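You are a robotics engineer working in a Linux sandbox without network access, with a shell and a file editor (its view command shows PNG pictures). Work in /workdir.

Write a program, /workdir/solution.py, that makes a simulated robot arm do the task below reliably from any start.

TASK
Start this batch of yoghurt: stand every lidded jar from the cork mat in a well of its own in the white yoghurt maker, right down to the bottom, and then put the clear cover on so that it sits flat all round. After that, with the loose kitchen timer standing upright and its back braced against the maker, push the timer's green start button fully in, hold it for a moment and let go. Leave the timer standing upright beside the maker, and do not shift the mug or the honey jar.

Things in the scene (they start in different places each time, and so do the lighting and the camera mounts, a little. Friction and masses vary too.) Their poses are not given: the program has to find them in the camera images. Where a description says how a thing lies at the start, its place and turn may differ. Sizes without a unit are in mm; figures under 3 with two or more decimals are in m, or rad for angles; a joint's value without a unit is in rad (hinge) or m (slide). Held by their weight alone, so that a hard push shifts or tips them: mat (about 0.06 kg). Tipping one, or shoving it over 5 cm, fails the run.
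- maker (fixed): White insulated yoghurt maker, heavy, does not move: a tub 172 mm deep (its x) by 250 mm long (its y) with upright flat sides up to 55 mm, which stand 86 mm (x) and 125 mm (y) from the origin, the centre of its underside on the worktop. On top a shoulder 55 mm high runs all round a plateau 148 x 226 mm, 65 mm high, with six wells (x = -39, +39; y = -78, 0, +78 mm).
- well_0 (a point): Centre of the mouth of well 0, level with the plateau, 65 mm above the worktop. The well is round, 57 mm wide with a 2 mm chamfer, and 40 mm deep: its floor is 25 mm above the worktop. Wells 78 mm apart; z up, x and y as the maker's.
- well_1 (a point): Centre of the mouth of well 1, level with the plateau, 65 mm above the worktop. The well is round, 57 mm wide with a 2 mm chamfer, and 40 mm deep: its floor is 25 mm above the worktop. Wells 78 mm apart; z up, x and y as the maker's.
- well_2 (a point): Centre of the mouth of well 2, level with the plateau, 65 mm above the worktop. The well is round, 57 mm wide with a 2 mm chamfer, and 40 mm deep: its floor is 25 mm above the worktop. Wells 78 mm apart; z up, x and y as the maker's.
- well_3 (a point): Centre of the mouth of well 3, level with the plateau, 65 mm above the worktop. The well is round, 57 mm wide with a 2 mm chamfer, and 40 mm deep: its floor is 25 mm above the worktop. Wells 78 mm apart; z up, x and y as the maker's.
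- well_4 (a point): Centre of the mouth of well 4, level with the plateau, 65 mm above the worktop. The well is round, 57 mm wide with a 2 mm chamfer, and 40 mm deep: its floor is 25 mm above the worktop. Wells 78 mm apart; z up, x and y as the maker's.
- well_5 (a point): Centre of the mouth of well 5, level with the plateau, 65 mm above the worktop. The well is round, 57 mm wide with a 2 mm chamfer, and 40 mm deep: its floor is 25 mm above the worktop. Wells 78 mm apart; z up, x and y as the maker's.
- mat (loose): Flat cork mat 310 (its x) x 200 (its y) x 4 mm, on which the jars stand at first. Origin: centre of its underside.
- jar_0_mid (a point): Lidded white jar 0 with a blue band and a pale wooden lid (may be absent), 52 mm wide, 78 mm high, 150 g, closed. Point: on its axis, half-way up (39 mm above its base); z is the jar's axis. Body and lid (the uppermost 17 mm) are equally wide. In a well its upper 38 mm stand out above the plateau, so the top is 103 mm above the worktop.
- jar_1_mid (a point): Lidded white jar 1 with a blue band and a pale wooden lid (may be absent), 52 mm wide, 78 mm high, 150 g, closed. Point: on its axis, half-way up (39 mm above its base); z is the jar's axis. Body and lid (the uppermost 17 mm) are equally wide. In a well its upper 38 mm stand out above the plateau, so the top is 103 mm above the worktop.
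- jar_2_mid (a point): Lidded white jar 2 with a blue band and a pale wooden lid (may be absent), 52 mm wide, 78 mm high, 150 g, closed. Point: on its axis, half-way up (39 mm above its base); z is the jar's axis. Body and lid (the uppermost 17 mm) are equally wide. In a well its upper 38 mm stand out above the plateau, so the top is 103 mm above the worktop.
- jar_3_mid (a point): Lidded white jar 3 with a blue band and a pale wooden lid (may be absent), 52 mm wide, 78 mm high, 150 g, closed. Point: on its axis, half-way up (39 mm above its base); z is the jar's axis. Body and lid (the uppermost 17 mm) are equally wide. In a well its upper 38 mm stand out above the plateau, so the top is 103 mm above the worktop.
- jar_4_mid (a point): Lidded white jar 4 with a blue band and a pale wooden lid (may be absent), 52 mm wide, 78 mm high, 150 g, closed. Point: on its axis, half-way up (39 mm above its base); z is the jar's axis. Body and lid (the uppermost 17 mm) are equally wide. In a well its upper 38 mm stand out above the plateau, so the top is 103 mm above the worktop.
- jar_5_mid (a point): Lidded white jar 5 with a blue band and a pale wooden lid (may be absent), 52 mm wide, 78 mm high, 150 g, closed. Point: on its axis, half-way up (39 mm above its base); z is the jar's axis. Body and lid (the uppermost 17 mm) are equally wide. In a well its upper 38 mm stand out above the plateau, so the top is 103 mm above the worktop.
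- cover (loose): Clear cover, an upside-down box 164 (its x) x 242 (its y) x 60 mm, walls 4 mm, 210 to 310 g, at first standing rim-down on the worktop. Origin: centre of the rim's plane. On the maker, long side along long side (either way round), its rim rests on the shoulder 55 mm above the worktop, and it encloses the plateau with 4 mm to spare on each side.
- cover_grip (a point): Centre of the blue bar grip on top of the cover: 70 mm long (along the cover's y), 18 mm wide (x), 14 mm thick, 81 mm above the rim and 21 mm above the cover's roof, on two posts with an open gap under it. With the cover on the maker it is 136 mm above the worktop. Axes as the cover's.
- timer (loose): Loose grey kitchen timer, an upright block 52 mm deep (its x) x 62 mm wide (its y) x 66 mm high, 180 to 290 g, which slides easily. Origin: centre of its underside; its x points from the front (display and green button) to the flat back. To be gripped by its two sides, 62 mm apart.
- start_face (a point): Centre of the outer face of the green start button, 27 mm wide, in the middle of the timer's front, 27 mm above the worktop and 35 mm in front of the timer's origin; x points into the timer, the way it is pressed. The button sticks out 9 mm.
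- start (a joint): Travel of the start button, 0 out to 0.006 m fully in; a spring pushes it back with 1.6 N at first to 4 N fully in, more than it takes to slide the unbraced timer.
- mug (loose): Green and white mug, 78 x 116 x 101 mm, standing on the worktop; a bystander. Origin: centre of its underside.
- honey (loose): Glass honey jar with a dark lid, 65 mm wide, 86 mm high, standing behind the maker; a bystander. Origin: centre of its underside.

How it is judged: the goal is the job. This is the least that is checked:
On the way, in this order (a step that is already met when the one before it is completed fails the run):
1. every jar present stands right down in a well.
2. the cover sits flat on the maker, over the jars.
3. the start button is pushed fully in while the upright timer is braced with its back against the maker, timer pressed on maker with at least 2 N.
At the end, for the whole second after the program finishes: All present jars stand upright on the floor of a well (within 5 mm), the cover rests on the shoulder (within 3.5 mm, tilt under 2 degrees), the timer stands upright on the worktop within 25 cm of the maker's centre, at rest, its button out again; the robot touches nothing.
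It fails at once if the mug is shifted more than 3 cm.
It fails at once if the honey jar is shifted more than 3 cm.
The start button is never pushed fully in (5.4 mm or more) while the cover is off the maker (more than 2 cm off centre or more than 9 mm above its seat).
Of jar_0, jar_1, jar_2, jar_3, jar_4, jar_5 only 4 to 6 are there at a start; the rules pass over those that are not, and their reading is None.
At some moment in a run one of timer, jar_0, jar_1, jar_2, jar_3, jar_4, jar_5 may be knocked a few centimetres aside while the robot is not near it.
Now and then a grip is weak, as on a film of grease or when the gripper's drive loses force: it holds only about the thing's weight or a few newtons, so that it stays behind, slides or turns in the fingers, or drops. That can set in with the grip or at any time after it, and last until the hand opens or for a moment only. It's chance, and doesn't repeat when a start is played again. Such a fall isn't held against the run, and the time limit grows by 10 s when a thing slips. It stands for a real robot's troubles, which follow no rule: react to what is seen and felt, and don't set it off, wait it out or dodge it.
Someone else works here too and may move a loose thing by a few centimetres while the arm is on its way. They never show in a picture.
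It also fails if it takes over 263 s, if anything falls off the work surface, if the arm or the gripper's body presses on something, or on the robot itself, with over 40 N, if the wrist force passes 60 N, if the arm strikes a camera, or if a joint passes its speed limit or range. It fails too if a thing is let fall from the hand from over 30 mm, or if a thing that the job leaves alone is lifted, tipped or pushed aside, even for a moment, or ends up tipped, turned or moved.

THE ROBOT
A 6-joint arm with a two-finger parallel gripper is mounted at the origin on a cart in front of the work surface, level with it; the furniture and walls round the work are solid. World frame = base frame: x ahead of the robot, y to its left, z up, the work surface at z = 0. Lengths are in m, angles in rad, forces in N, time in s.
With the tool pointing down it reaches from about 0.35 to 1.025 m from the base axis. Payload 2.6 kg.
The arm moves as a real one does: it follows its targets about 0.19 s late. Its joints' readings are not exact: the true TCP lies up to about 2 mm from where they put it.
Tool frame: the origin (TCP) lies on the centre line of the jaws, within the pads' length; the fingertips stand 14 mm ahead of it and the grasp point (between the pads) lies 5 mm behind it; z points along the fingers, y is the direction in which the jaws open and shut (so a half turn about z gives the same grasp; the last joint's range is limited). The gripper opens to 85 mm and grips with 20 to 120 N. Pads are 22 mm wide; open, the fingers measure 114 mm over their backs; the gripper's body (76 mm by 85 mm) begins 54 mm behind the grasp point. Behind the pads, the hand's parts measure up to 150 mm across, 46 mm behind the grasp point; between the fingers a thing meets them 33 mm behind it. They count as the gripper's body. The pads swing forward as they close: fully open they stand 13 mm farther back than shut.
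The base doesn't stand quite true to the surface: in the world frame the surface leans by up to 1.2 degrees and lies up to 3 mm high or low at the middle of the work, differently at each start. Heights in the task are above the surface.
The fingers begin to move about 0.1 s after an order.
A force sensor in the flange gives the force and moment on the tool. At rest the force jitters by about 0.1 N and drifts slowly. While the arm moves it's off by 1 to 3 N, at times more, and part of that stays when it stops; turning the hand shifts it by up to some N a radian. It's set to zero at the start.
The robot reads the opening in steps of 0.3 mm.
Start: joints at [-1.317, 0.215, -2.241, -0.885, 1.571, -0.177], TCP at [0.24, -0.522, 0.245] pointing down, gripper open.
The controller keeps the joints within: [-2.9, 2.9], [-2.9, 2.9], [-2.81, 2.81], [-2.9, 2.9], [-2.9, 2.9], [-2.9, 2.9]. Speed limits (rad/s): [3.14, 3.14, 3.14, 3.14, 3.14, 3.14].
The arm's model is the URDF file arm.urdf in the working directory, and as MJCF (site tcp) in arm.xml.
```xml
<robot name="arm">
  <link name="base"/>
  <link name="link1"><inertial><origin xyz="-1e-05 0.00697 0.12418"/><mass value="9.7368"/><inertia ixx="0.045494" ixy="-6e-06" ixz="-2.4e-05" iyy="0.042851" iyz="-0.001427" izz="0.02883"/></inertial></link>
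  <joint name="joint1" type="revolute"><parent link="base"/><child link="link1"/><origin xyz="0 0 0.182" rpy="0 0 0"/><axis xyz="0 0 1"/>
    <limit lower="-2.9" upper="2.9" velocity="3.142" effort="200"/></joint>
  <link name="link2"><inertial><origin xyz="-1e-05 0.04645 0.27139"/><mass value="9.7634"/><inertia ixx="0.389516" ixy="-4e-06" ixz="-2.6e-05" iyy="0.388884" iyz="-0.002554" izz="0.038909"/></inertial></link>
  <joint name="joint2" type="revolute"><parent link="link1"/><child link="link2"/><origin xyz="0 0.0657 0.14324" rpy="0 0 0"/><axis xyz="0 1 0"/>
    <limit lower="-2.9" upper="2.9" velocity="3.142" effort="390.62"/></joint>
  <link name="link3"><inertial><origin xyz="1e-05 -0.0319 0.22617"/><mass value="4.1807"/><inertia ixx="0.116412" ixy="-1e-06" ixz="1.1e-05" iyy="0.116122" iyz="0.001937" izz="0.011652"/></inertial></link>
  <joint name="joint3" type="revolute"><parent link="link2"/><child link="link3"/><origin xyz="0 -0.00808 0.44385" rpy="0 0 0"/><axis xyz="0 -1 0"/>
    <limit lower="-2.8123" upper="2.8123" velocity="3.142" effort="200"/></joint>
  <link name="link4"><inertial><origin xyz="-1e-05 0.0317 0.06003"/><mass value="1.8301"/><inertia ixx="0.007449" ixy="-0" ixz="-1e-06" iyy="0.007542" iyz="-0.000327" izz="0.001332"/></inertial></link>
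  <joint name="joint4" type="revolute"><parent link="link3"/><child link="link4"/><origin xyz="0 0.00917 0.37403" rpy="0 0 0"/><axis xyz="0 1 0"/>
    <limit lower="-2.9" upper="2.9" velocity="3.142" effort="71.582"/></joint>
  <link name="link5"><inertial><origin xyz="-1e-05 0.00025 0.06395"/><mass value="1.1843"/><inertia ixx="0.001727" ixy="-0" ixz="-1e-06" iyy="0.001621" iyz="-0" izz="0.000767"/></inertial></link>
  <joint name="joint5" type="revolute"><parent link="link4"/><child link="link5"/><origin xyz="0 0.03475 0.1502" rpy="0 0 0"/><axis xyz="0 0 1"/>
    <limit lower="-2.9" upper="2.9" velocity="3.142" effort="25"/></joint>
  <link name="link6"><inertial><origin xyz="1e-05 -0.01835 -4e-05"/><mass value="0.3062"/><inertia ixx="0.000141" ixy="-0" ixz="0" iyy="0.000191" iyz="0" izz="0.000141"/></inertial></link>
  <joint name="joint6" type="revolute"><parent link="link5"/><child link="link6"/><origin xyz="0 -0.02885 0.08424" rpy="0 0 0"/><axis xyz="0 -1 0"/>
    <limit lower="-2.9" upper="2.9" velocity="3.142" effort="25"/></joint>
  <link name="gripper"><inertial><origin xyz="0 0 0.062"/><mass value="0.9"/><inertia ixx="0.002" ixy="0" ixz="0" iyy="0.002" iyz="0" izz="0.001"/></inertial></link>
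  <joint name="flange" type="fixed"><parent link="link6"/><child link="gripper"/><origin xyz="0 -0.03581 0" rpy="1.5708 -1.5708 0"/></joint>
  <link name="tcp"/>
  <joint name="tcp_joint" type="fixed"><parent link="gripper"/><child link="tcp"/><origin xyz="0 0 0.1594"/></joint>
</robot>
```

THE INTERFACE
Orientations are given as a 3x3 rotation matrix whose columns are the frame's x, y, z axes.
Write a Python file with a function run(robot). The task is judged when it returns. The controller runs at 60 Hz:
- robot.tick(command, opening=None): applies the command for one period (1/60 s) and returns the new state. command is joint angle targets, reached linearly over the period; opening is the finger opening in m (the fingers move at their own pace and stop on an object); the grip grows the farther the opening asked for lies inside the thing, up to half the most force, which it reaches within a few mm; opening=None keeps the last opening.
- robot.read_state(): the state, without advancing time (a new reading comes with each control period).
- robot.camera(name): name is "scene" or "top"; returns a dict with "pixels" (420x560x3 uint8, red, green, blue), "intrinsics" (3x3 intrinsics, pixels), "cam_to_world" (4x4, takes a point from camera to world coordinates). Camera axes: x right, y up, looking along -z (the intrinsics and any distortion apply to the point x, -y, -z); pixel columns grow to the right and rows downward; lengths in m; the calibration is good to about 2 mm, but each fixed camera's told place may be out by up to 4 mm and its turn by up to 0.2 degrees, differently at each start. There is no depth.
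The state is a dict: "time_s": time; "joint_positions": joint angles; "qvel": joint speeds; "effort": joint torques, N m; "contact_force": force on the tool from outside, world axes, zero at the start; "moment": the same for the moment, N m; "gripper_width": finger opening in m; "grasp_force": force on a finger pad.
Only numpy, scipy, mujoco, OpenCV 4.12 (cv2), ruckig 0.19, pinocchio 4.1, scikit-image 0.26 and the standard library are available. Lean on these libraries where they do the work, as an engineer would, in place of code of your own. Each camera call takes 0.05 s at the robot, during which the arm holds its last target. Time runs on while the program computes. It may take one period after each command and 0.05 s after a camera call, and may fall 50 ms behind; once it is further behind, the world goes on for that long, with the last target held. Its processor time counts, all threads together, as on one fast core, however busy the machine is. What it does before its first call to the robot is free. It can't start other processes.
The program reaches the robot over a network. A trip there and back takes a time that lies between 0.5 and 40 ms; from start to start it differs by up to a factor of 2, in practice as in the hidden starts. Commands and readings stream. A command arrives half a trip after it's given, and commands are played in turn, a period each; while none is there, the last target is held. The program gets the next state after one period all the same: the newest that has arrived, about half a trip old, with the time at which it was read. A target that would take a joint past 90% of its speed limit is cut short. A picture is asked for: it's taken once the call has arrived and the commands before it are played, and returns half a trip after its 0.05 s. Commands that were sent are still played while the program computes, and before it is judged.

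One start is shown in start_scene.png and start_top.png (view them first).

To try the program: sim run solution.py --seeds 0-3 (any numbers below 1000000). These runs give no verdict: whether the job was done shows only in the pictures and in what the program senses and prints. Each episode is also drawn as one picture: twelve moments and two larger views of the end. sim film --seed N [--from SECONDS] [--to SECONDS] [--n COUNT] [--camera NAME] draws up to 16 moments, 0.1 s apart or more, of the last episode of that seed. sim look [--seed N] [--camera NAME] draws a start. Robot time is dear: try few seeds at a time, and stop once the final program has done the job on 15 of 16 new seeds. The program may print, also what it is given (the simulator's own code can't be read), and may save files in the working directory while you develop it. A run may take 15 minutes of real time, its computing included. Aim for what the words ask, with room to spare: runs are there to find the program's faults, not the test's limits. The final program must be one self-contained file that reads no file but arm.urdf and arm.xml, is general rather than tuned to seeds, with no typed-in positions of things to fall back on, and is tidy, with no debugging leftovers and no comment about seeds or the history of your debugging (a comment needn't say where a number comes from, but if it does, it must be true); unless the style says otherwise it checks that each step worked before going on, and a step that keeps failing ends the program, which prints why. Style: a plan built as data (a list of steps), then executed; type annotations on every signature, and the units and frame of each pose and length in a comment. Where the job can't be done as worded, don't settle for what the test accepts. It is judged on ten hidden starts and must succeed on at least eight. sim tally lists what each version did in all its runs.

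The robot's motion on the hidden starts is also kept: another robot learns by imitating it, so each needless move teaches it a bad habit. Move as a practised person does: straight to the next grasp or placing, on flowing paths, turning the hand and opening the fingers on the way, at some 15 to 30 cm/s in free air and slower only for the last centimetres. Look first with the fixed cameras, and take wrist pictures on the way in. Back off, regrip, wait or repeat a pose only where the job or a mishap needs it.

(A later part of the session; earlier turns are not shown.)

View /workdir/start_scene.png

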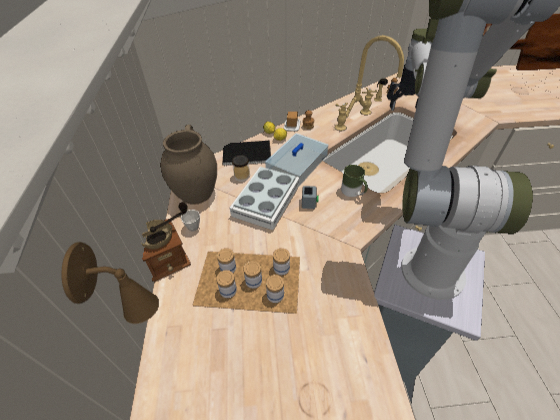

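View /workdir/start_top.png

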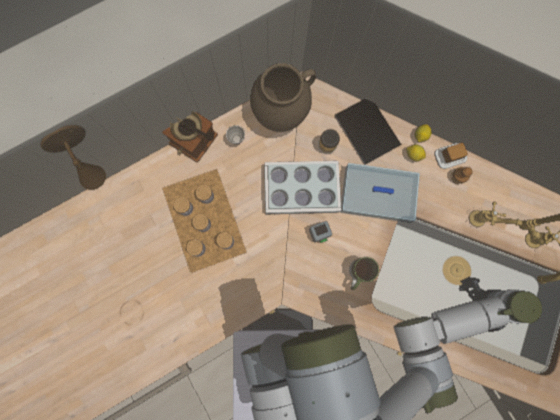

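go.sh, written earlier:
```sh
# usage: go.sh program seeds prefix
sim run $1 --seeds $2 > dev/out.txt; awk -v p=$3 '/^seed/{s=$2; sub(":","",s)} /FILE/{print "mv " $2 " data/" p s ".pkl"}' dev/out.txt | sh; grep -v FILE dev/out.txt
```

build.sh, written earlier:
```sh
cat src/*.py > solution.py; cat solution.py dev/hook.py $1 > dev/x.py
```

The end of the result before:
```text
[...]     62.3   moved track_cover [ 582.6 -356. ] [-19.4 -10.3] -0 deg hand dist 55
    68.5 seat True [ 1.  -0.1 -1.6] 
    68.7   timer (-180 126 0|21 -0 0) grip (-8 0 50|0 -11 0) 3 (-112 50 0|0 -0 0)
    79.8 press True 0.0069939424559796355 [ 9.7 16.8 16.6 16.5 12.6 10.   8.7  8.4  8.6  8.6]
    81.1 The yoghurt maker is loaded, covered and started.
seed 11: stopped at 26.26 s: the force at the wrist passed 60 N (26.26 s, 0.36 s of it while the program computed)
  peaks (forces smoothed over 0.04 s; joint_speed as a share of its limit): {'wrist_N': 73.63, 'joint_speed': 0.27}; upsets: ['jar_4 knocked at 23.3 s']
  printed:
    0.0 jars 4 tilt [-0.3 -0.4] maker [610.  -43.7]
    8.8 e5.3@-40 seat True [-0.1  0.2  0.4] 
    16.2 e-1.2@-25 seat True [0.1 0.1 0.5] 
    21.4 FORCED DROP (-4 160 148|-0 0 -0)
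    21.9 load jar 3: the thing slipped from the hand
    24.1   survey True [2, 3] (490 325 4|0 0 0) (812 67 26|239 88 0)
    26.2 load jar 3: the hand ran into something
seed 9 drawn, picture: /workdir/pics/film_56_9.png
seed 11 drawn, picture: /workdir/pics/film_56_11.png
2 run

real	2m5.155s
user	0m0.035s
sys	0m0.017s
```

```bash
cd /workdir; python dev/shots.py d9:19.6 d9:35.8 d11:24.1; python dev/a2.py data/d9.pkl 15 26 dev/z2.png; sim film --seed 9 --from 35 --to 45 --n 12
```

View /workdir/dev/z.png

View /workdir/dev/z2.png

View /workdir/pics/film_56_11.png

```text
picture: /workdir/pics/part_0_9.png
```

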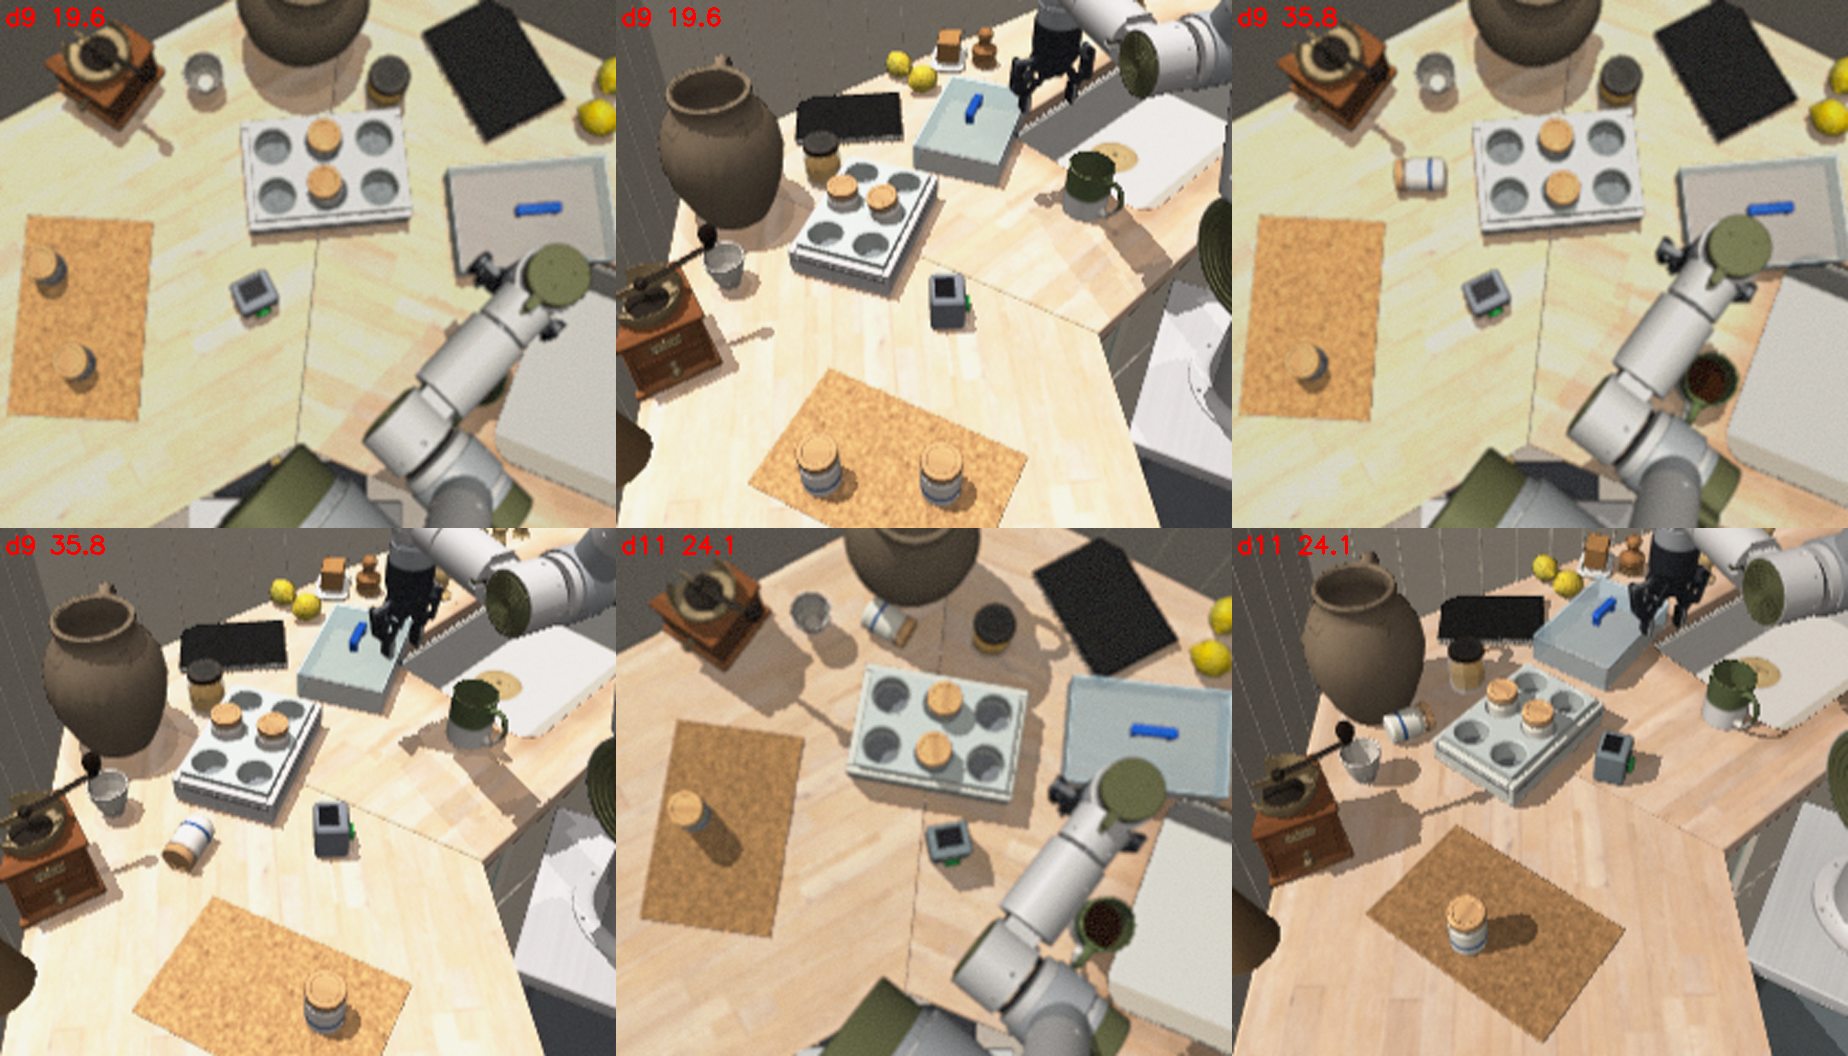

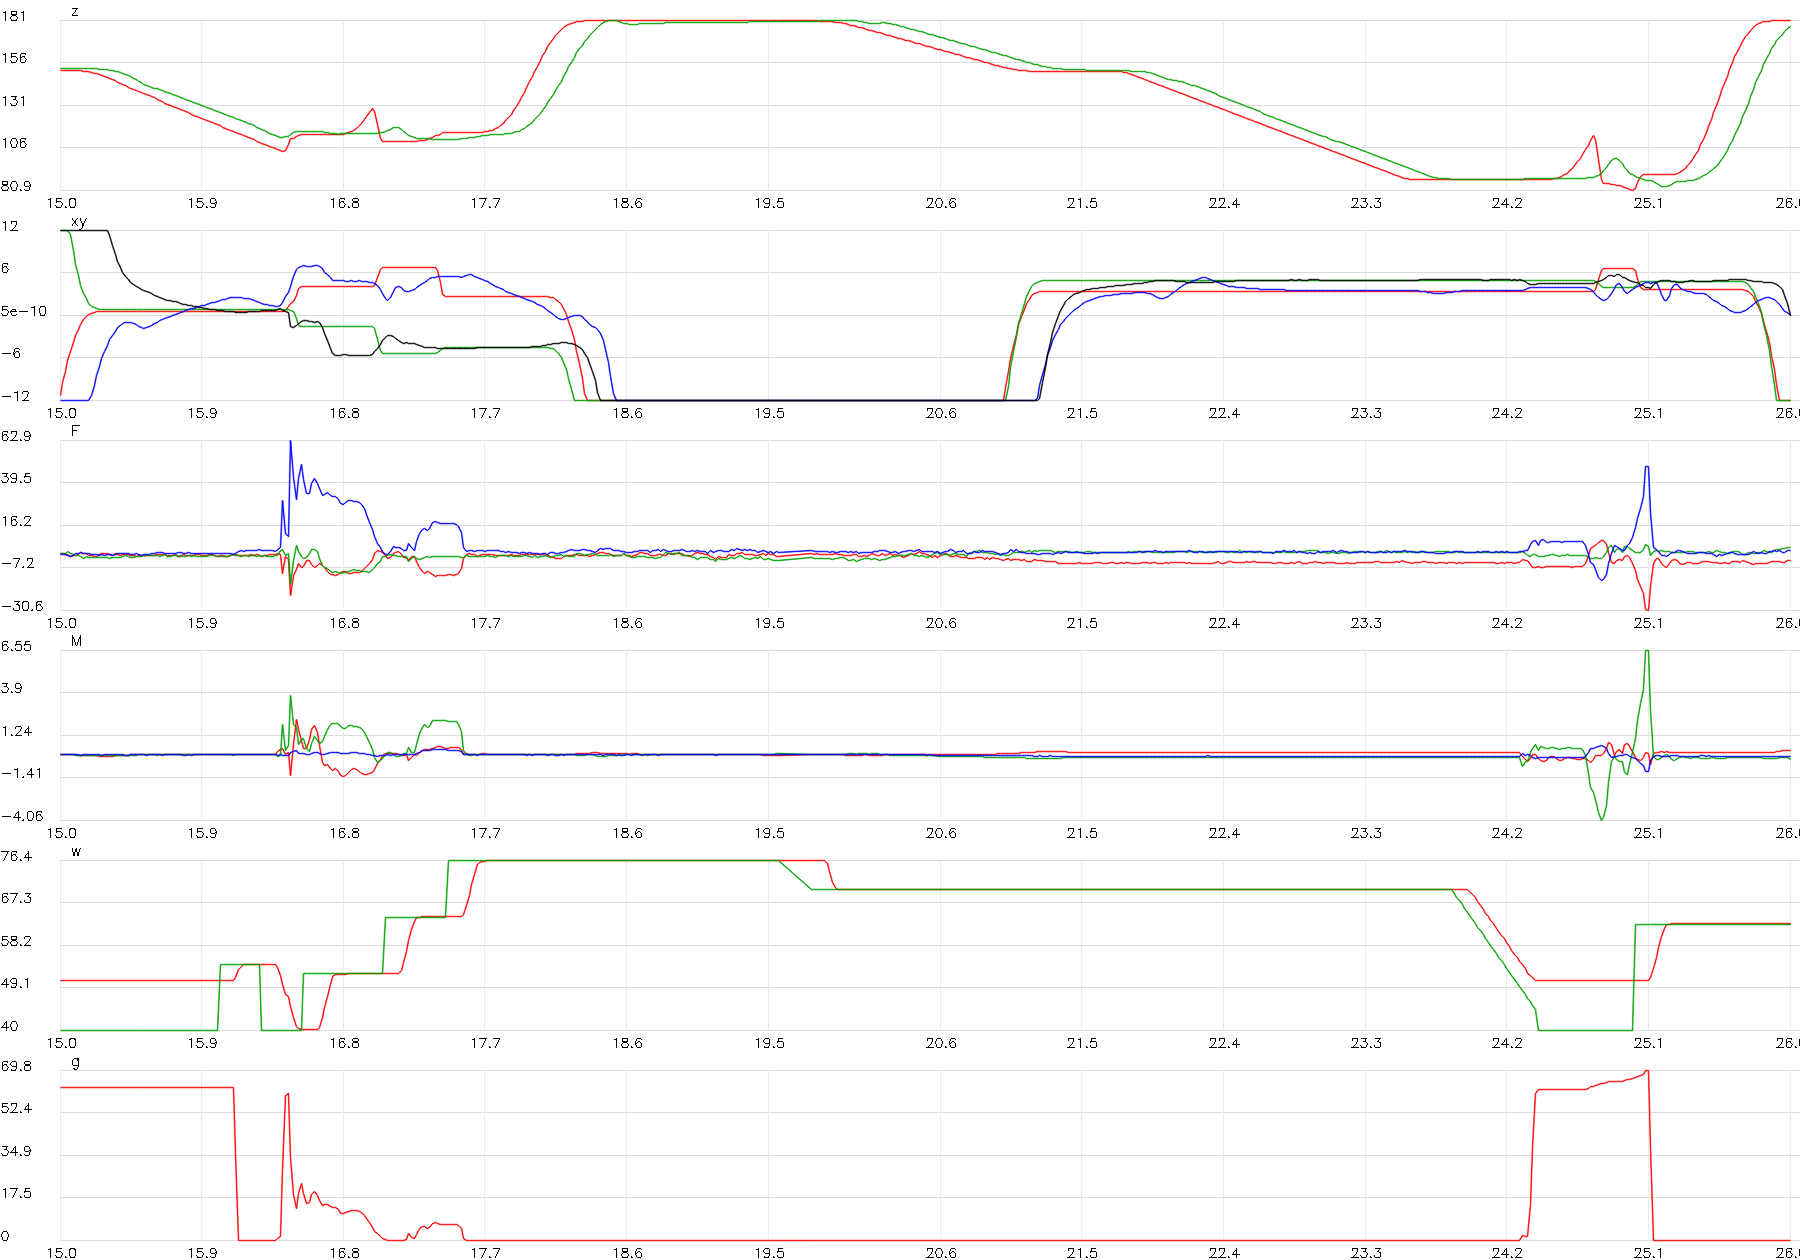

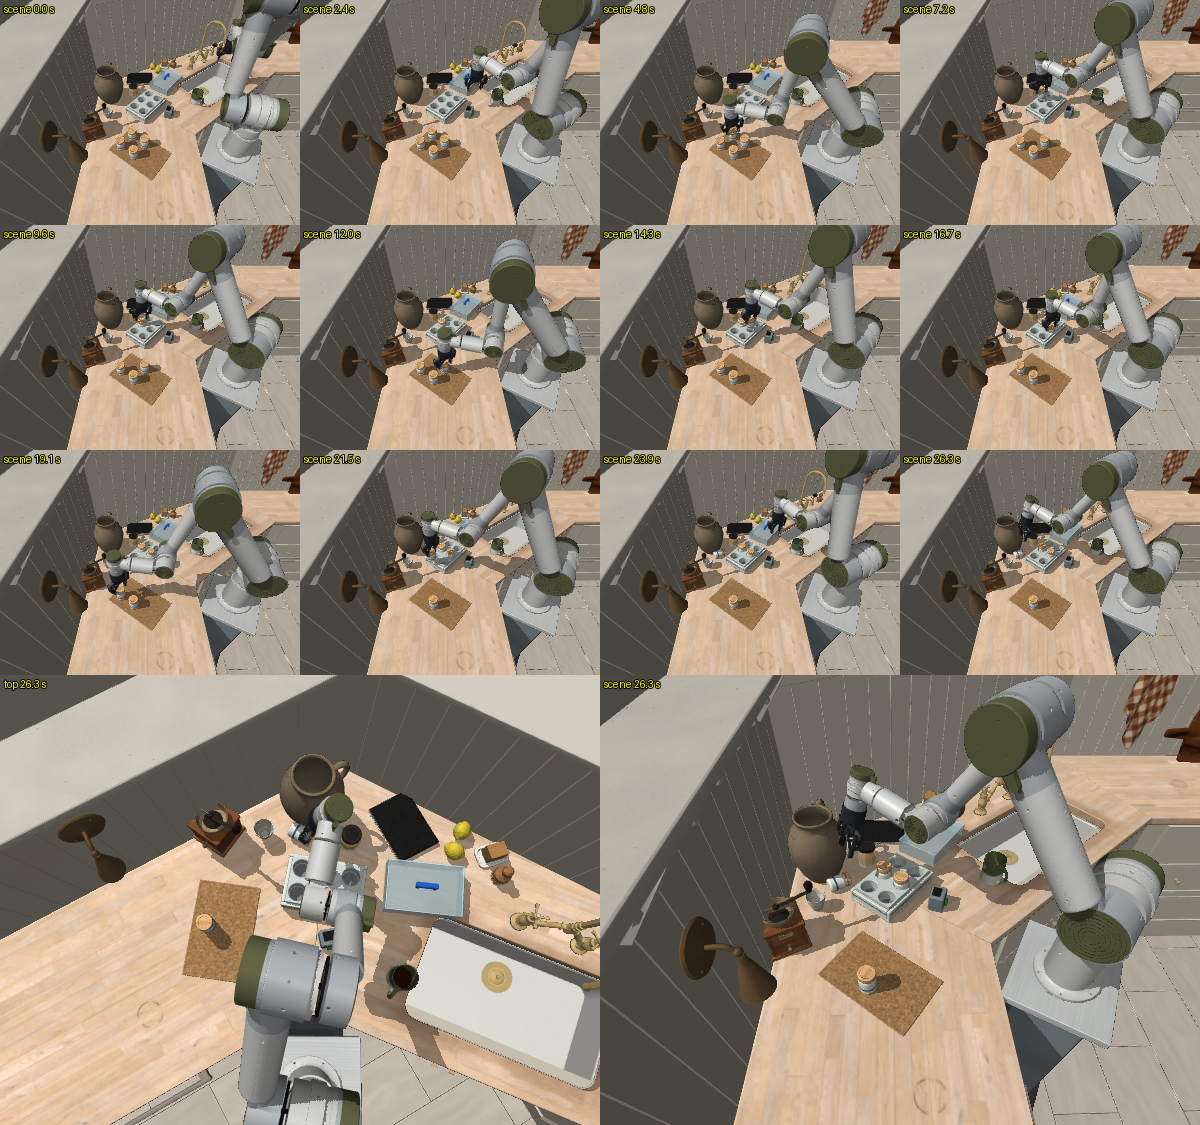

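```bash
cd /workdir; python - <<'E'
import sys; sys.path.insert(0,'dev'); from sub import sub
sub('src/3_arm.py',"JOLT = 12.0  # N: a sudden force that stops a move through free air","JOLT = 14.0  # N: a sudden force against a move through free air that stops it\nSQUEEZE = 0.008  # m by which the opening asked for lies inside a grasped thing",
"            self.bias += 0.08 * self.load\n","            self.bias += self.load * min(0.08, 12.0 * PERIOD / (np.linalg.norm(self.load[:3]) + 1e-9))\n",
("        if self.held is not None:\n            self.faltered","    def wait("),'''        if self.held is not None:
            self.watch_grip(self.held)

    def watch_grip(self, width: float) -> None:
        """Note a weak grip on a thing of this width (m); stop and open the fingers if it is gone."""
        self.faltered = self.faltered or self.state["grasp_force"] < FIRM_GRIP
        self.empty_ticks = self.empty_ticks + 1 if self.state["grasp_force"] < 0.05 else 0
        if self.empty_ticks > 1 or self.state["gripper_width"] < width - 0.005:
            self.held, self.opening = None, width + 0.01
            self.halt(0.003 * UP)
            raise Mishap("the thing slipped from the hand")

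''',"        self.faltered = False  #","        self.empty_ticks = 0  # periods for which the pads have felt nothing of it\n        self.faltered = False  #",
("            self.tick()\n            if not self.touching and np.linalg","    def go("),'''            way = self.left()[:3] / (np.linalg.norm(self.left()[:3]) + 1e-9)
            self.tick()
            if not self.touching and max(-self.load[:3] @ way, np.linalg.norm(self.load[:3]) / 2) > JOLT:
                self.halt()
                raise Mishap("the hand ran into something")

''',
"max(self.opening - 0.0008, width - 0.012)","max(self.opening - 0.0008, width - SQUEEZE)","now < width - 0.008:","now < width - 0.006:",
"""        self.opening = width - 0.012
        self.wait(0.05)
        self.touching, self.bias = False, self.wrench()
""","""        self.opening = width - SQUEEZE
        self.wait(0.05)
        self.touching = False
""","        self.touching, self.bias = False, self.wrench()\n","        self.touching = False\n",
"self.held, self.faltered = width, False","self.held, self.faltered, self.empty_ticks = width, False, 0")
sub('src/4_job.py',"class Kitchen:",'''def on_worktop(thing: Array) -> bool:
    """Whether a pose is that of a thing standing on the worktop or the mat."""
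    return thing[2] <= MAT_TOP and not thing[4:].any()


class Kitchen:''',
"if jar[2] > 2 * MAT_TOP or tilt(jar) > 0.01:","if not on_worktop(jar):",
"if self.cover[2:].take([0, 2, 3]).any():","if not on_worktop(self.cover):",
"seen = jar[2] == MAT_TOP and","seen = on_worktop(jar) and","abs(error) < 0.007 and jar[2] == MAT_TOP","abs(error) < 0.007 and seen",
"return empty[0] if jar[2] > 2 * MAT_TOP else empty[:len(kitchen.jars)][-1]","return empty[:len(kitchen.jars)][-1] if on_worktop(jar) else empty[0]",
"< 0.06 and jar[2] == MAT_TOP","< 0.06 and on_worktop(jar)","< 0.02 and not kitchen.cover[2]","< 0.02 and on_worktop(kitchen.cover)",
"""                axis /= np.linalg.norm(axis)
""","""                axis[:2] *= max(0.0, 1 - 0.003 / np.hypot(*axis[:2]))  # it leans on the near side of the mouth
                axis /= np.linalg.norm(axis)
""",
"    def track_cover(",'''    def notice_jars(self, view: View) -> None:
        """Add any jar that stands round the mat and was hidden until now."""
        self.jars += [jar for jar, support in find_jars(view, np.mean(self.mat_places, 0), (0.2, 0.2), MAT_TOP)
                      if support > 0.6 and clearance(jar[:3], self.solids()) > 0.02]

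    def check_wells(self, view: View) -> None:
        """Make sure that the picture shows a lid at the right height in each filled well."""
        for index in self.filled:
            found, support = fit([view], self.well(index), lid_model, SLIDE)
            if support < 0.35 or apart(found, self.well(index)) > 0.007:
                self.filled.remove(index)
                self.jars.append(self.well(index))
                raise Mishap("a jar does not look to be right down in its well")

    def track_cover(''',
("        self.cross_to(at_height(take, 0.17), 0.01)","    def take_jar("),'''        back = moved(take, 0.08 * rotation(take)[:, 2])
        arm.opening = JAR_OPENING
        self.cross_to(at_height(back, 0.17), 0.01)
        self.come_down(back)
        if arm.feel(take, 0.035, 5.0):
            raise Mishap("the fingers came down on something")
        arm.grasp(2 * JAR_RADIUS)
        arm.go(moved(take, 0.02 * UP), 0.01)
        arm.go(at_height(back, 0.19), 0.03)
        self.cross_to(at_height(put, 0.19), 0.01)
        self.come_down(moved(put, 0.015 * UP))
        arm.feel(moved(put, -0.008 * UP), 0.025, 3.0)
        arm.release(JAR_OPENING)
        jar[:] = pose_at(upright[:3])
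        arm.go(moved(arm.goal, 0.05 * rotation(arm.goal)[:, 2]), 0.02)

''',
"arm.reaches(at_height(take, 0.17))","arm.reaches(at_height(moved(take, 0.08 * rotation(take)[:, 2]), 0.17))",
"Returns whether the floor was felt where it should be.\"\"\"\n        arm = self.arm\n        for _ in range(6):\n            stopped = (","Returns whether the jar went deep into the well.\"\"\"\n        arm = self.arm\n        for _ in range(6):\n            stopped = (",
"return stopped and abs(depth - WELL_DEPTH) < 0.0035","return depth > 0.025",
"        arm.go(at_height(arm.goal, z), 0.03 if jar[2] == MAT_TOP else 0.005)\n","""        if not on_worktop(jar):
            arm.feel(moved(arm.goal, max(PLATEAU - jar[2], 0.005) * rotation(jar)[:, 2]), 0.035, 20.0, give=True)
            arm.touching = False
        arm.go(at_height(arm.goal, max(z, arm.goal[2] + 0.01)), 0.03)
""",
"the well's floor was not felt where it should be","the jar stuck on its way down the well",
"""        if kitchen.jars:
            kitchen.track_jars(kitchen.look("scene"))
""","""        (kitchen.track_jars if kitchen.jars else kitchen.notice_jars)(kitchen.look("scene"))
""",
"""            if not stopped or arm.pose[2] < seat[2] + 0.004 or arm.faltered:
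                return stopped and not arm.faltered
""","""            high = arm.pose[2] - seat[2]
            if not stopped or high < 0.004 or arm.faltered:
                return stopped and abs(high) < 0.004
""",
"        seen = not cover[2] and self.last_look(kitchen.track_cover)\n","        seen = on_worktop(cover) and self.last_look(self.check_before_covering)\n",
"    def fit_cover(",'''    def check_before_covering(self, view: View) -> bool:
        """Check the jars, and return whether the cover is seen."""
        self.kitchen.check_wells(view)
        return self.kitchen.track_cover(view)

    def fit_cover(''',
"        arm.go(ready, 0.012, 0.15)\n","        if arm.goal[2] > TIMER_HEIGHT:\n            arm.go(at_height(ready, arm.goal[2]), 0.005)\n        arm.go(ready, 0.012, 0.15)\n",
("        flip = np.pi * (abs(wrap(arm.goal[3]","        ready = self"),"        flip = np.pi * (abs(wrap(arm.goal[3] - timer[3])) > np.pi / 2)\n",
"        print('press', met, depth, np.round(pushes[::8], 1))\n","",
("\n    def brace_again(","\n\n# ---------------------------------------------------------------- the plan"),"",
("    return [*(Step(f\"load jar","def run("),'''    return [*(Step(f"load jar {count}", cook.load_jar, partial(loaded, count), cook.regain_jars)
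              for count in range(1, len(kitchen.jars) + 1)),
            Step("load any jar still out", cook.load_jar, lambda: not kitchen.jars, cook.regain_jars),
            Step("put the cover on", cook.fit_cover, kitchen.covered, cook.regain_cover),
            Step("brace the timer", cook.brace_timer, kitchen.timer_braced, cook.regain_timer),
            Step("push the start button", cook.press_start, lambda: cook.started, cook.regain_timer)]


def carry_out(plan: list[Step]) -> None:
    """Keep doing the first step that is not done, until one has failed too often."""
    failures: Counter[str] = Counter()
    upset = False
    while step := next((step for step in plan if not step.done()), None):
        try:
            (step.regain if upset else step.act)()
            upset = False
        except Mishap as mishap:
            print(f"{step.name}: {mishap}")
            upset = True
            failures[step.name] += 1
            if failures[step.name] == TRIES:
                raise Mishap(f"could not {step.name} in {TRIES} tries") from mishap


''',"        for step in make_plan(cook):\n            carry_out(step)\n","        carry_out(make_plan(cook))\n")
sub('src/1_head.py',"import deque","import Counter, deque")
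sub('dev/hook.py',"_run=run","""_ps=Cook.press_start
def ps(s):
    n=len(LOG)
    try: _ps(s)
    finally:
        d=heading(s.kitchen.timer[3]); F=np.array([-l[6][:3]@d for l in LOG[n:]]); P=np.array([inner(s.kitchen.timer,l[3][:3])[0] for l in LOG[n:]])
        say('press: peak %.0f N, %.2f s over 7 N, button felt at'%(F.max(),(F>7).sum()/60),'%.1f'%(1e3*(P[F>7].mean()-P[F>1.2][0])) if (F>7).any() else '-')
Cook.press_start=ps
_run=run""")
sub('dev/drop.py',"WIDTH-.012","WIDTH-.008","    if DROP['left']:\n","    if s.held is None: DROP['left']=0\n    if DROP['left']:\n")
E
sh dev/build.sh; cat > dev/t17.py <<'E'
exec(open('dev/lib.py').read())
for f in ('r1','r2','r3','r4','r7','r18','r20','d9'):
    K,L,S,R=load(f); T=np.array([l[1]['time_s'] for l in L])
    for s in S[2:]:
        h=L[min(np.searchsorted(T,s[0]),len(L)-1)][3]
        if s[1]=='scene' and apart(h,K.cover)<.12:
            r=[fit([view(K,s)],K.well(i),lid_model,SLIDE) for i in range(6)]; print(f,' '.join('%.2f/%.0f'%(q,1e3*apart(p,K.well(i))) for i,(p,q) in enumerate(r))); break
E
python dev/t17.py
```

```text
r1 0.98/3 0.00/0 1.00/3 1.00/2 1.00/1 1.00/2
r2 1.00/3 0.99/1 1.00/2 1.00/2 0.99/2 1.00/1
r3 0.00/0 0.00/0 1.00/3 1.00/1 0.98/1 1.00/2
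r4 1.00/3 0.92/1 0.99/1 1.00/1 1.00/2 1.00/2
r7 0.00/0 0.97/4 0.98/1 0.99/0 0.96/1 1.00/0
r18 0.11/21 0.00/0 1.00/3 1.00/1 0.99/1 1.00/1
r20 0.38/27 0.00/7 1.00/1 1.00/1 1.00/2 1.00/1
d9 0.12/19 0.12/33 0.90/3 1.00/3 0.96/2 1.00/1
```

```bash
cd /workdir; python - <<'E'
import sys; sys.path.insert(0,'dev'); from sub import sub
sub('src/4_job.py',"""        for index in self.filled:
            found, support = fit([view], self.well(index), lid_model, SLIDE)
            if support < 0.35""","""        for index in sorted(set(self.filled) - self.surveyed):
            found, support = fit([view], self.well(index), lid_model, SLIDE)
            if support < 0.5""","        self.doubt = np.eye","        self.surveyed: set[int] = set()  # those of them that a survey has confirmed\n        self.doubt = np.eye",
"self.jars, self.filled = jars, filled","self.jars, self.filled, self.surveyed = jars, filled, set(filled)")
E
(cat dev/drop.py; echo "WIDTH,NDROP,RANGE,GAP=.018,1,(.02,.3),0") > dev/d2.py; sh dev/build.sh dev/d2.py; time sh dev/go.sh dev/x.py 13,14 d
(cat dev/drop.py; echo "WIDTH,NDROP,RANGE,GAP=.052,3,(.09,.3),8") > dev/d1.py; sh dev/build.sh dev/d1.py; time sh dev/go.sh dev/x.py 15,16 d
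```

```text
seed 13: ran (63.2 s, 0.31 s of it while the program computed)
  peaks (forces smoothed over 0.04 s; joint_speed as a share of its limit): {'wrist_N': 21.08, 'joint_speed': 0.6}; upsets: ['cover was moved 32 mm at 35.2 s', 'timer knocked at 46.8 s']
  printed:
    0.0 jars 4 tilt [0.5 0.2] maker [633.8 -24.2]
    9.1 e0.3@-65 seat True [ 0.3 -0.2  6.4] FALTERED
    17.4 e0.7@-20 seat True [ 0.8 -0.2 -0.6] 
    25.3 e0.4@-20 seat True [ 0.2 -0.2 -1. ] 
    33.5 e-0.3@-5 seat True [ 0.5 -0.1 -0.9] 
    35.9   moved track_cover [ 612.6 -347.2] [-17.7 -26.3] 0 deg hand dist 56
    40.4 FORCED DROP (-3 -46 210|90 0 0)
    40.5 put the cover on: the thing slipped from the hand
    42.6   survey cover True (-12 -9 64|-175 -0 -4) False
    42.6   unseen track_cover
    49.8 seat True [ 1.2 -0.5  2.7] 
    50.0   moved track_timer [ 452.6 -133.3] [ 9.8 56.7] 2 deg hand dist 213
    50.0   timer (-166 -68 0|21 -0 0) grip (-8 -0 50|-0 -11 0) 3 (-112 -68 0|-0 -0 0)
    60.5 press: peak 16 N, 1.53 s over 7 N, button felt at 7.6
    61.8 The yoghurt maker is loaded, covered and started.
seed 14: ran (63.72 s, 0.21 s of it while the program computed)
  peaks (forces smoothed over 0.04 s; joint_speed as a share of its limit): {'wrist_N': 19.92, 'joint_speed': 0.31}; upsets: ['jar_4 knocked at 46.0 s']
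  printed:
    0.0 jars 4 tilt [-0.3 -0.3] maker [601.7 -20.5]
    8.7 e-1.0@-52 seat True [0.  0.  0.5] 
    16.8 e-2.0@-7 seat True [ 0.2 -0.   0.9] 
    24.5 e-1.1@8 seat True [-0.1 -0.   1.3] 
    31.9 e-0.0@8 seat True [-0.1 -0.   1.7] 
    37.6 FORCED DROP (-25 -219 211|-90 0 -0)
    37.7 put the cover on: the thing slipped from the hand
    39.6   survey cover True (-21 -166 43|-176 -0 -16) False
    39.6   unseen track_cover
    47.3   contact [-57.6  32.7] [ 4.  -2.1 10.6] z 151.9
    48.6   contact [-75.  36.] [ 2.4 -0.7  9.7] z 150.7
    50.3 seat True [-1.4 -1.8  3.1] 
    50.5   timer (-177 170 0|-97 -0 0) grip (-8 0 50|-0 -11 0) 3 (-30 151 0|-90 -0 0)
    61.3 press: peak 12 N, 1.58 s over 7 N, button felt at 0.3
    62.3 The yoghurt maker is loaded, covered and started.
seed 13 drawn, picture: /workdir/pics/film_58_13.png
seed 14 drawn, picture: /workdir/pics/film_58_14.png
2 run
seed 15: ran (43.14 s, 1.11 s of it while the program computed)
  peaks (forces smoothed over 0.04 s; joint_speed as a share of its limit): {'wrist_N': 12.29, 'joint_speed': 0.61}; upsets: ['jar_3 knocked at 38.3 s']
  printed:
    0.0 jars 4 tilt [-0.2  1.3] maker [635.9 -15.1]
    8.9 e3.6@-54 seat True [ 0.1 -0.7 -1.8] FALTERED
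    13.1 FORCED DROP (-138 181 147|-30 -0 0)
    13.3 load jar 2: the thing slipped from the hand
    15.6   survey True [2] (543 295 4|0 0 0) (623 311 4|0 0 0) (545 66 26|221 88 0)
    22.6 FORCED DROP (-163 29 185|33 -5 1)
    22.8 load jar 2: the thing slipped from the hand
    24.7   survey False [2] (543 295 4|0 0 0) (623 311 4|0 0 0) (545 66 26|221 88 0)
    26.5   survey False [2] (543 295 4|0 0 0) (623 311 4|0 0 0) (545 66 26|221 88 0)
    26.5 load jar 2: what was lost cannot be seen anywhere
    27.6   survey True [2] (543 295 4|0 0 0) (623 311 4|0 0 0) (177 -288 13|14 94 0)
    33.2 load jar 2: the thing slipped from the hand
    36.9 FORCED DROP (-118 216 148|-30 0 -0)
    37.1 load jar 2: the thing slipped from the hand
    39.5   survey False [2] (543 296 4|0 0 0) (623 312 4|0 0 0) (177 -288 13|14 94 0)
    41.5   survey False [2] (543 296 4|0 0 0) (623 312 4|0 0 0) (177 -288 13|14 94 0)
    41.5 load jar 2: what was lost cannot be seen anywhere
    41.5 Stopped: could not load jar 2 in 6 tries
seed 16: stopped at 19.27 s: the arm or the gripper's body pressed on something with over 40 N (arm wrist2 on sconce_c1) (19.27 s, 0.37 s of it while the program computed)
  peaks (forces smoothed over 0.04 s; joint_speed as a share of its limit): {'wrist_N': 13.8, 'joint_speed': 0.41}
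  printed:
    0.0 jars 4 tilt [-0.1 -0.2] maker [554.6  70. ]
    8.5 e0.4@-63 seat True [ 0.4 -0.3  6.5] FALTERED
    13.5 FORCED DROP (-80 208 149|-15 0 -0)
    13.7 load jar 2: the thing slipped from the hand
    16.1   survey True [2] (385 355 4|0 0 0) (320 294 4|0 0 0) (497 285 26|75 83 0)
seed 15 drawn, picture: /workdir/pics/film_60_15.png
seed 16 drawn, picture: /workdir/pics/film_60_16.png
2 run

real	1m10.094s
user	0m0.019s
sys	0m0.019s

real	1m13.360s
user	0m0.030s
sys	0m0.009s
```

```bash
cd /workdir; python - <<'E'
import pickle,cv2,numpy as np
ims=[]
for f,t in (('d15',27.6),('d15',41.5)):
    L,S=pickle.load(open(f'data/{f}.pkl','rb'))
    ims.append(np.hstack([cv2.resize(d['pixels'][...,::-1],None,fx=1.6,fy=1.6) for tt,n,d in S[:-1] if abs(tt-t)<.1][:2]))
cv2.imwrite('dev/z.png',np.vstack(ims))
E
sim film --seed 15 --from 15.5 --to 27 --n 16
```

View /workdir/dev/z.png

View /workdir/pics/film_60_16.png

View /workdir/pics/film_58_14.png

```text
picture: /workdir/pics/part_1_15.png
```

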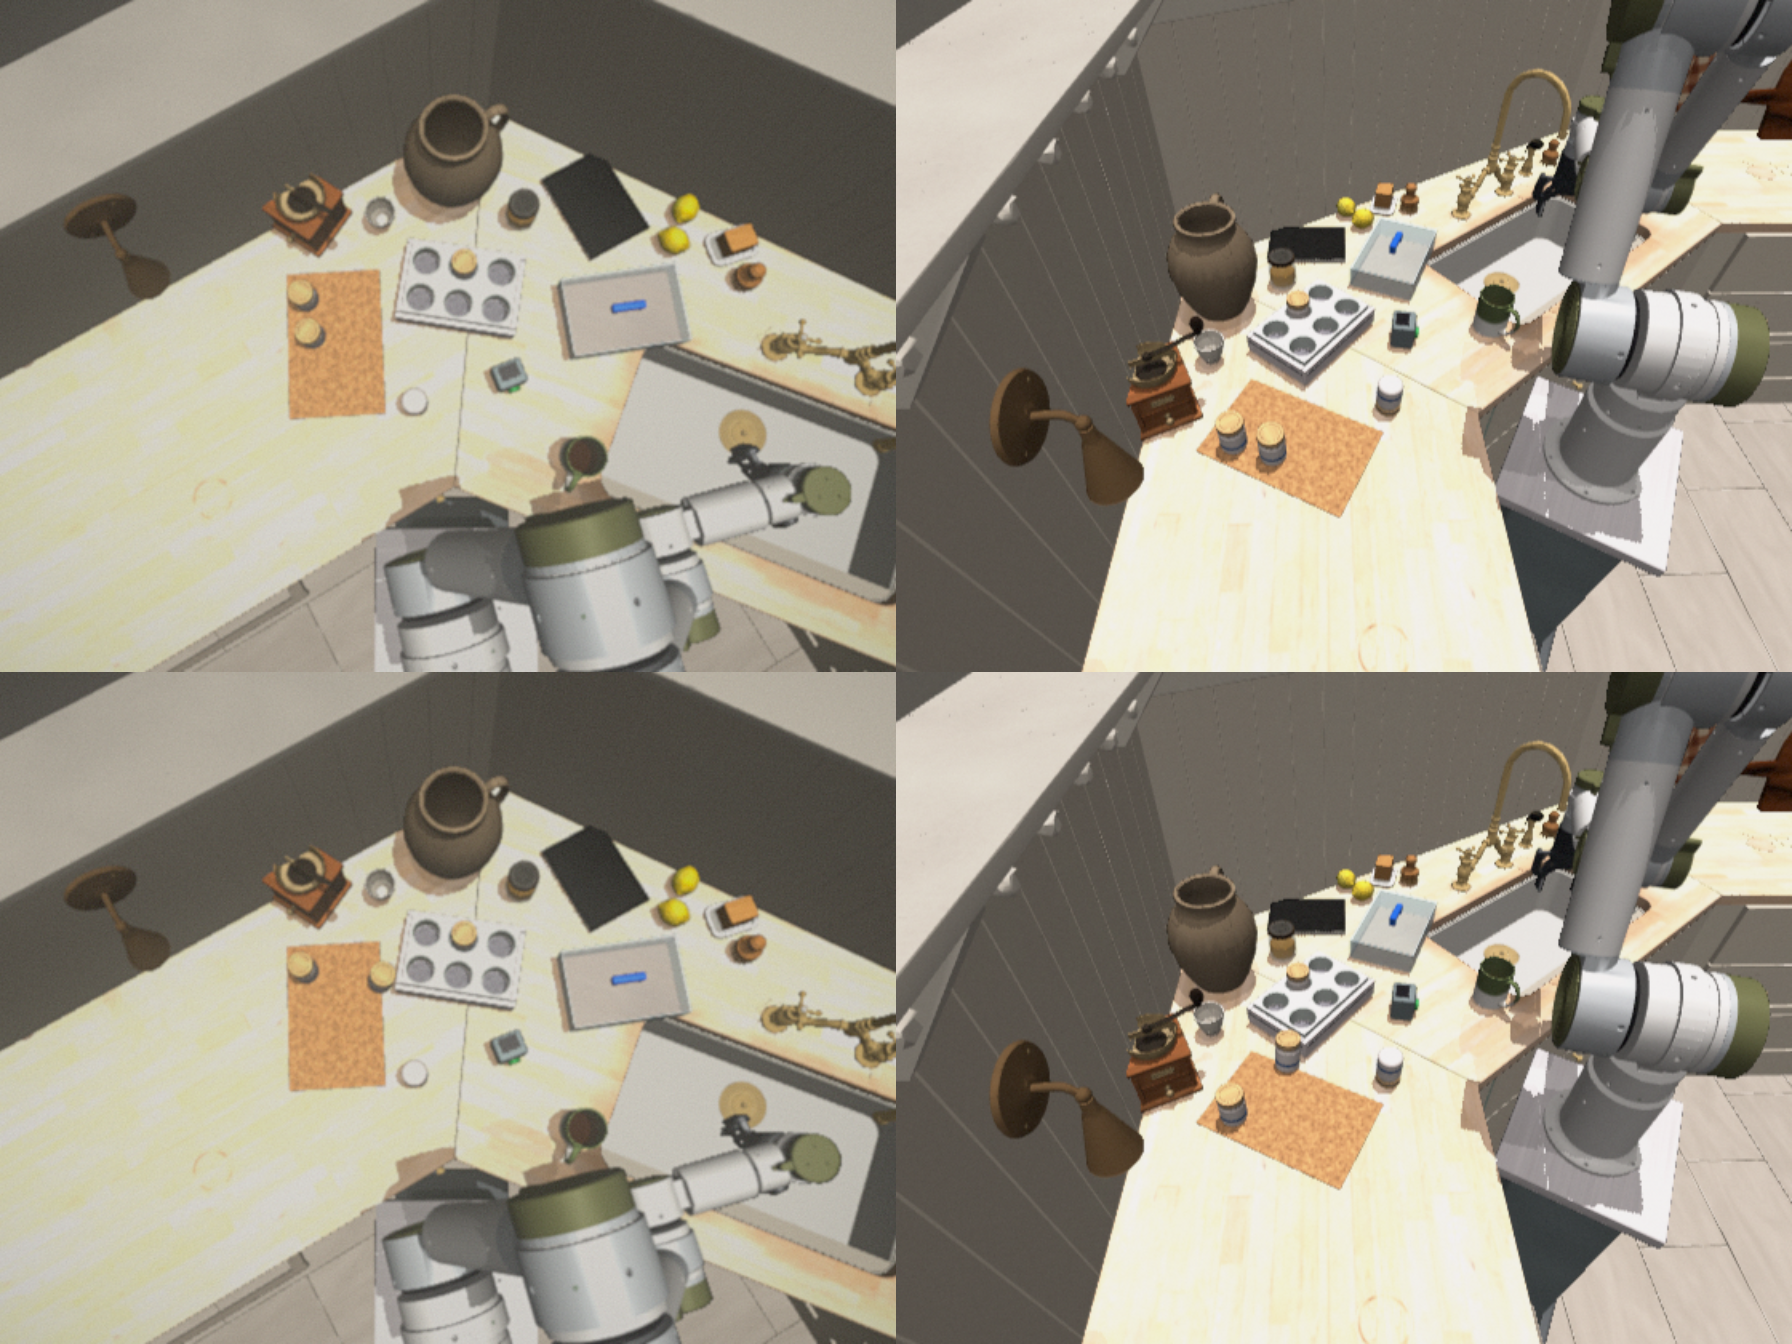

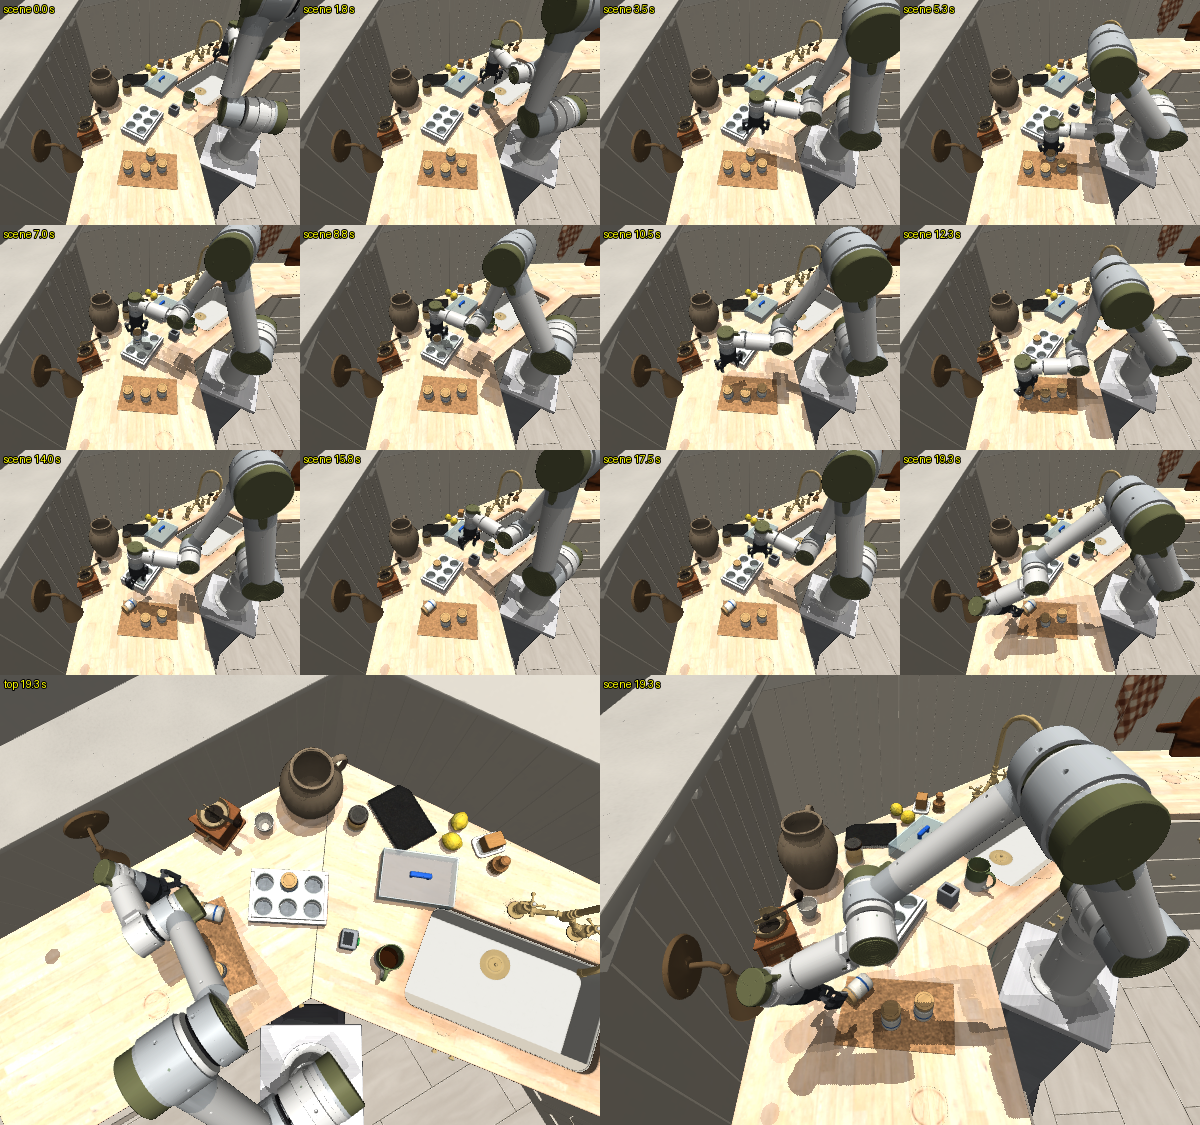

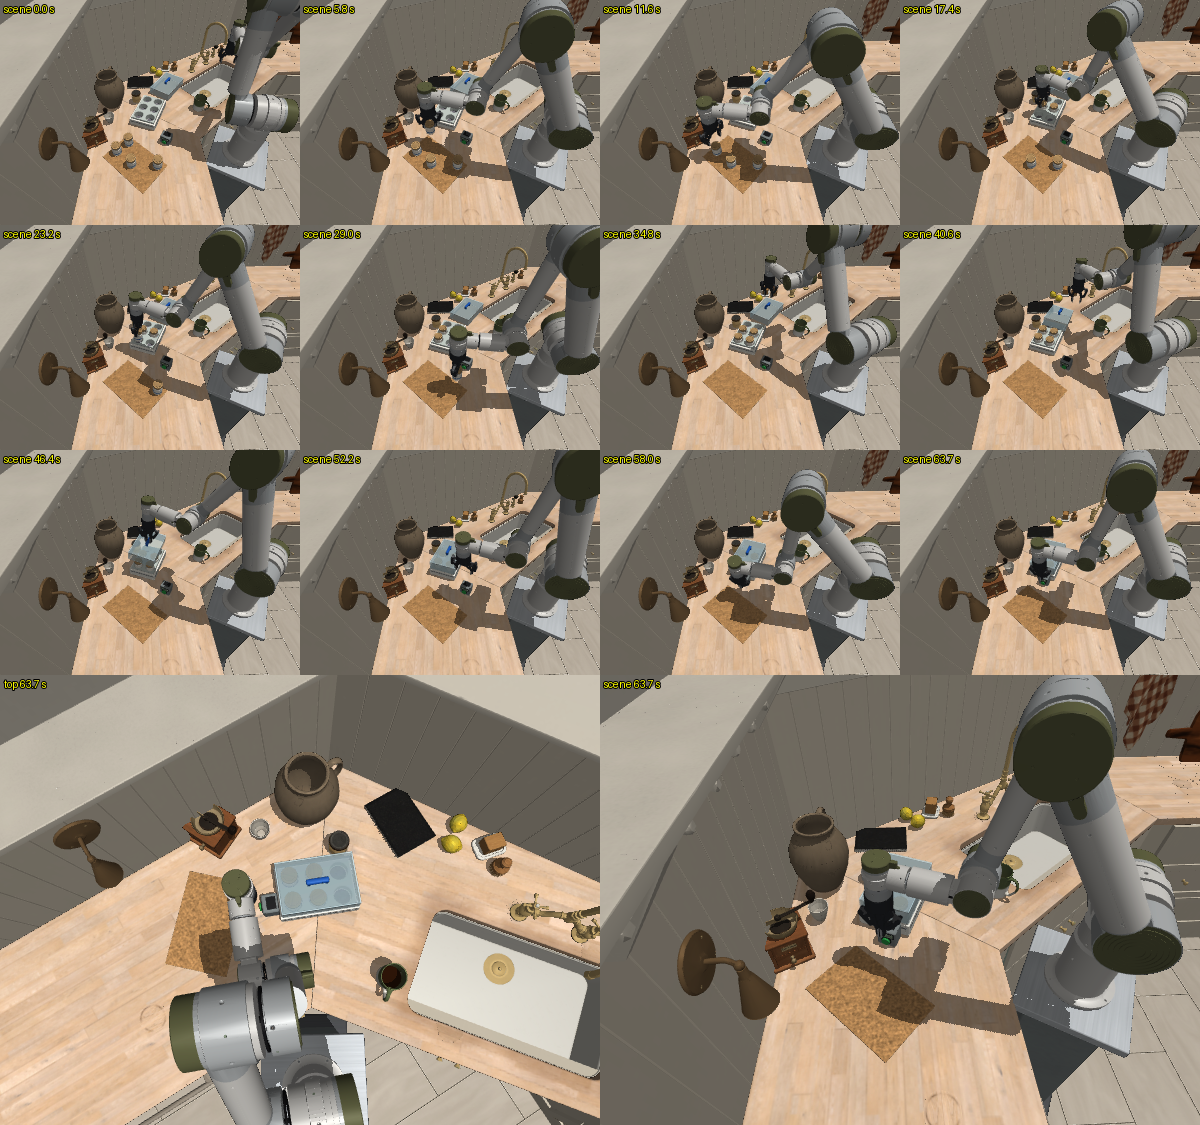

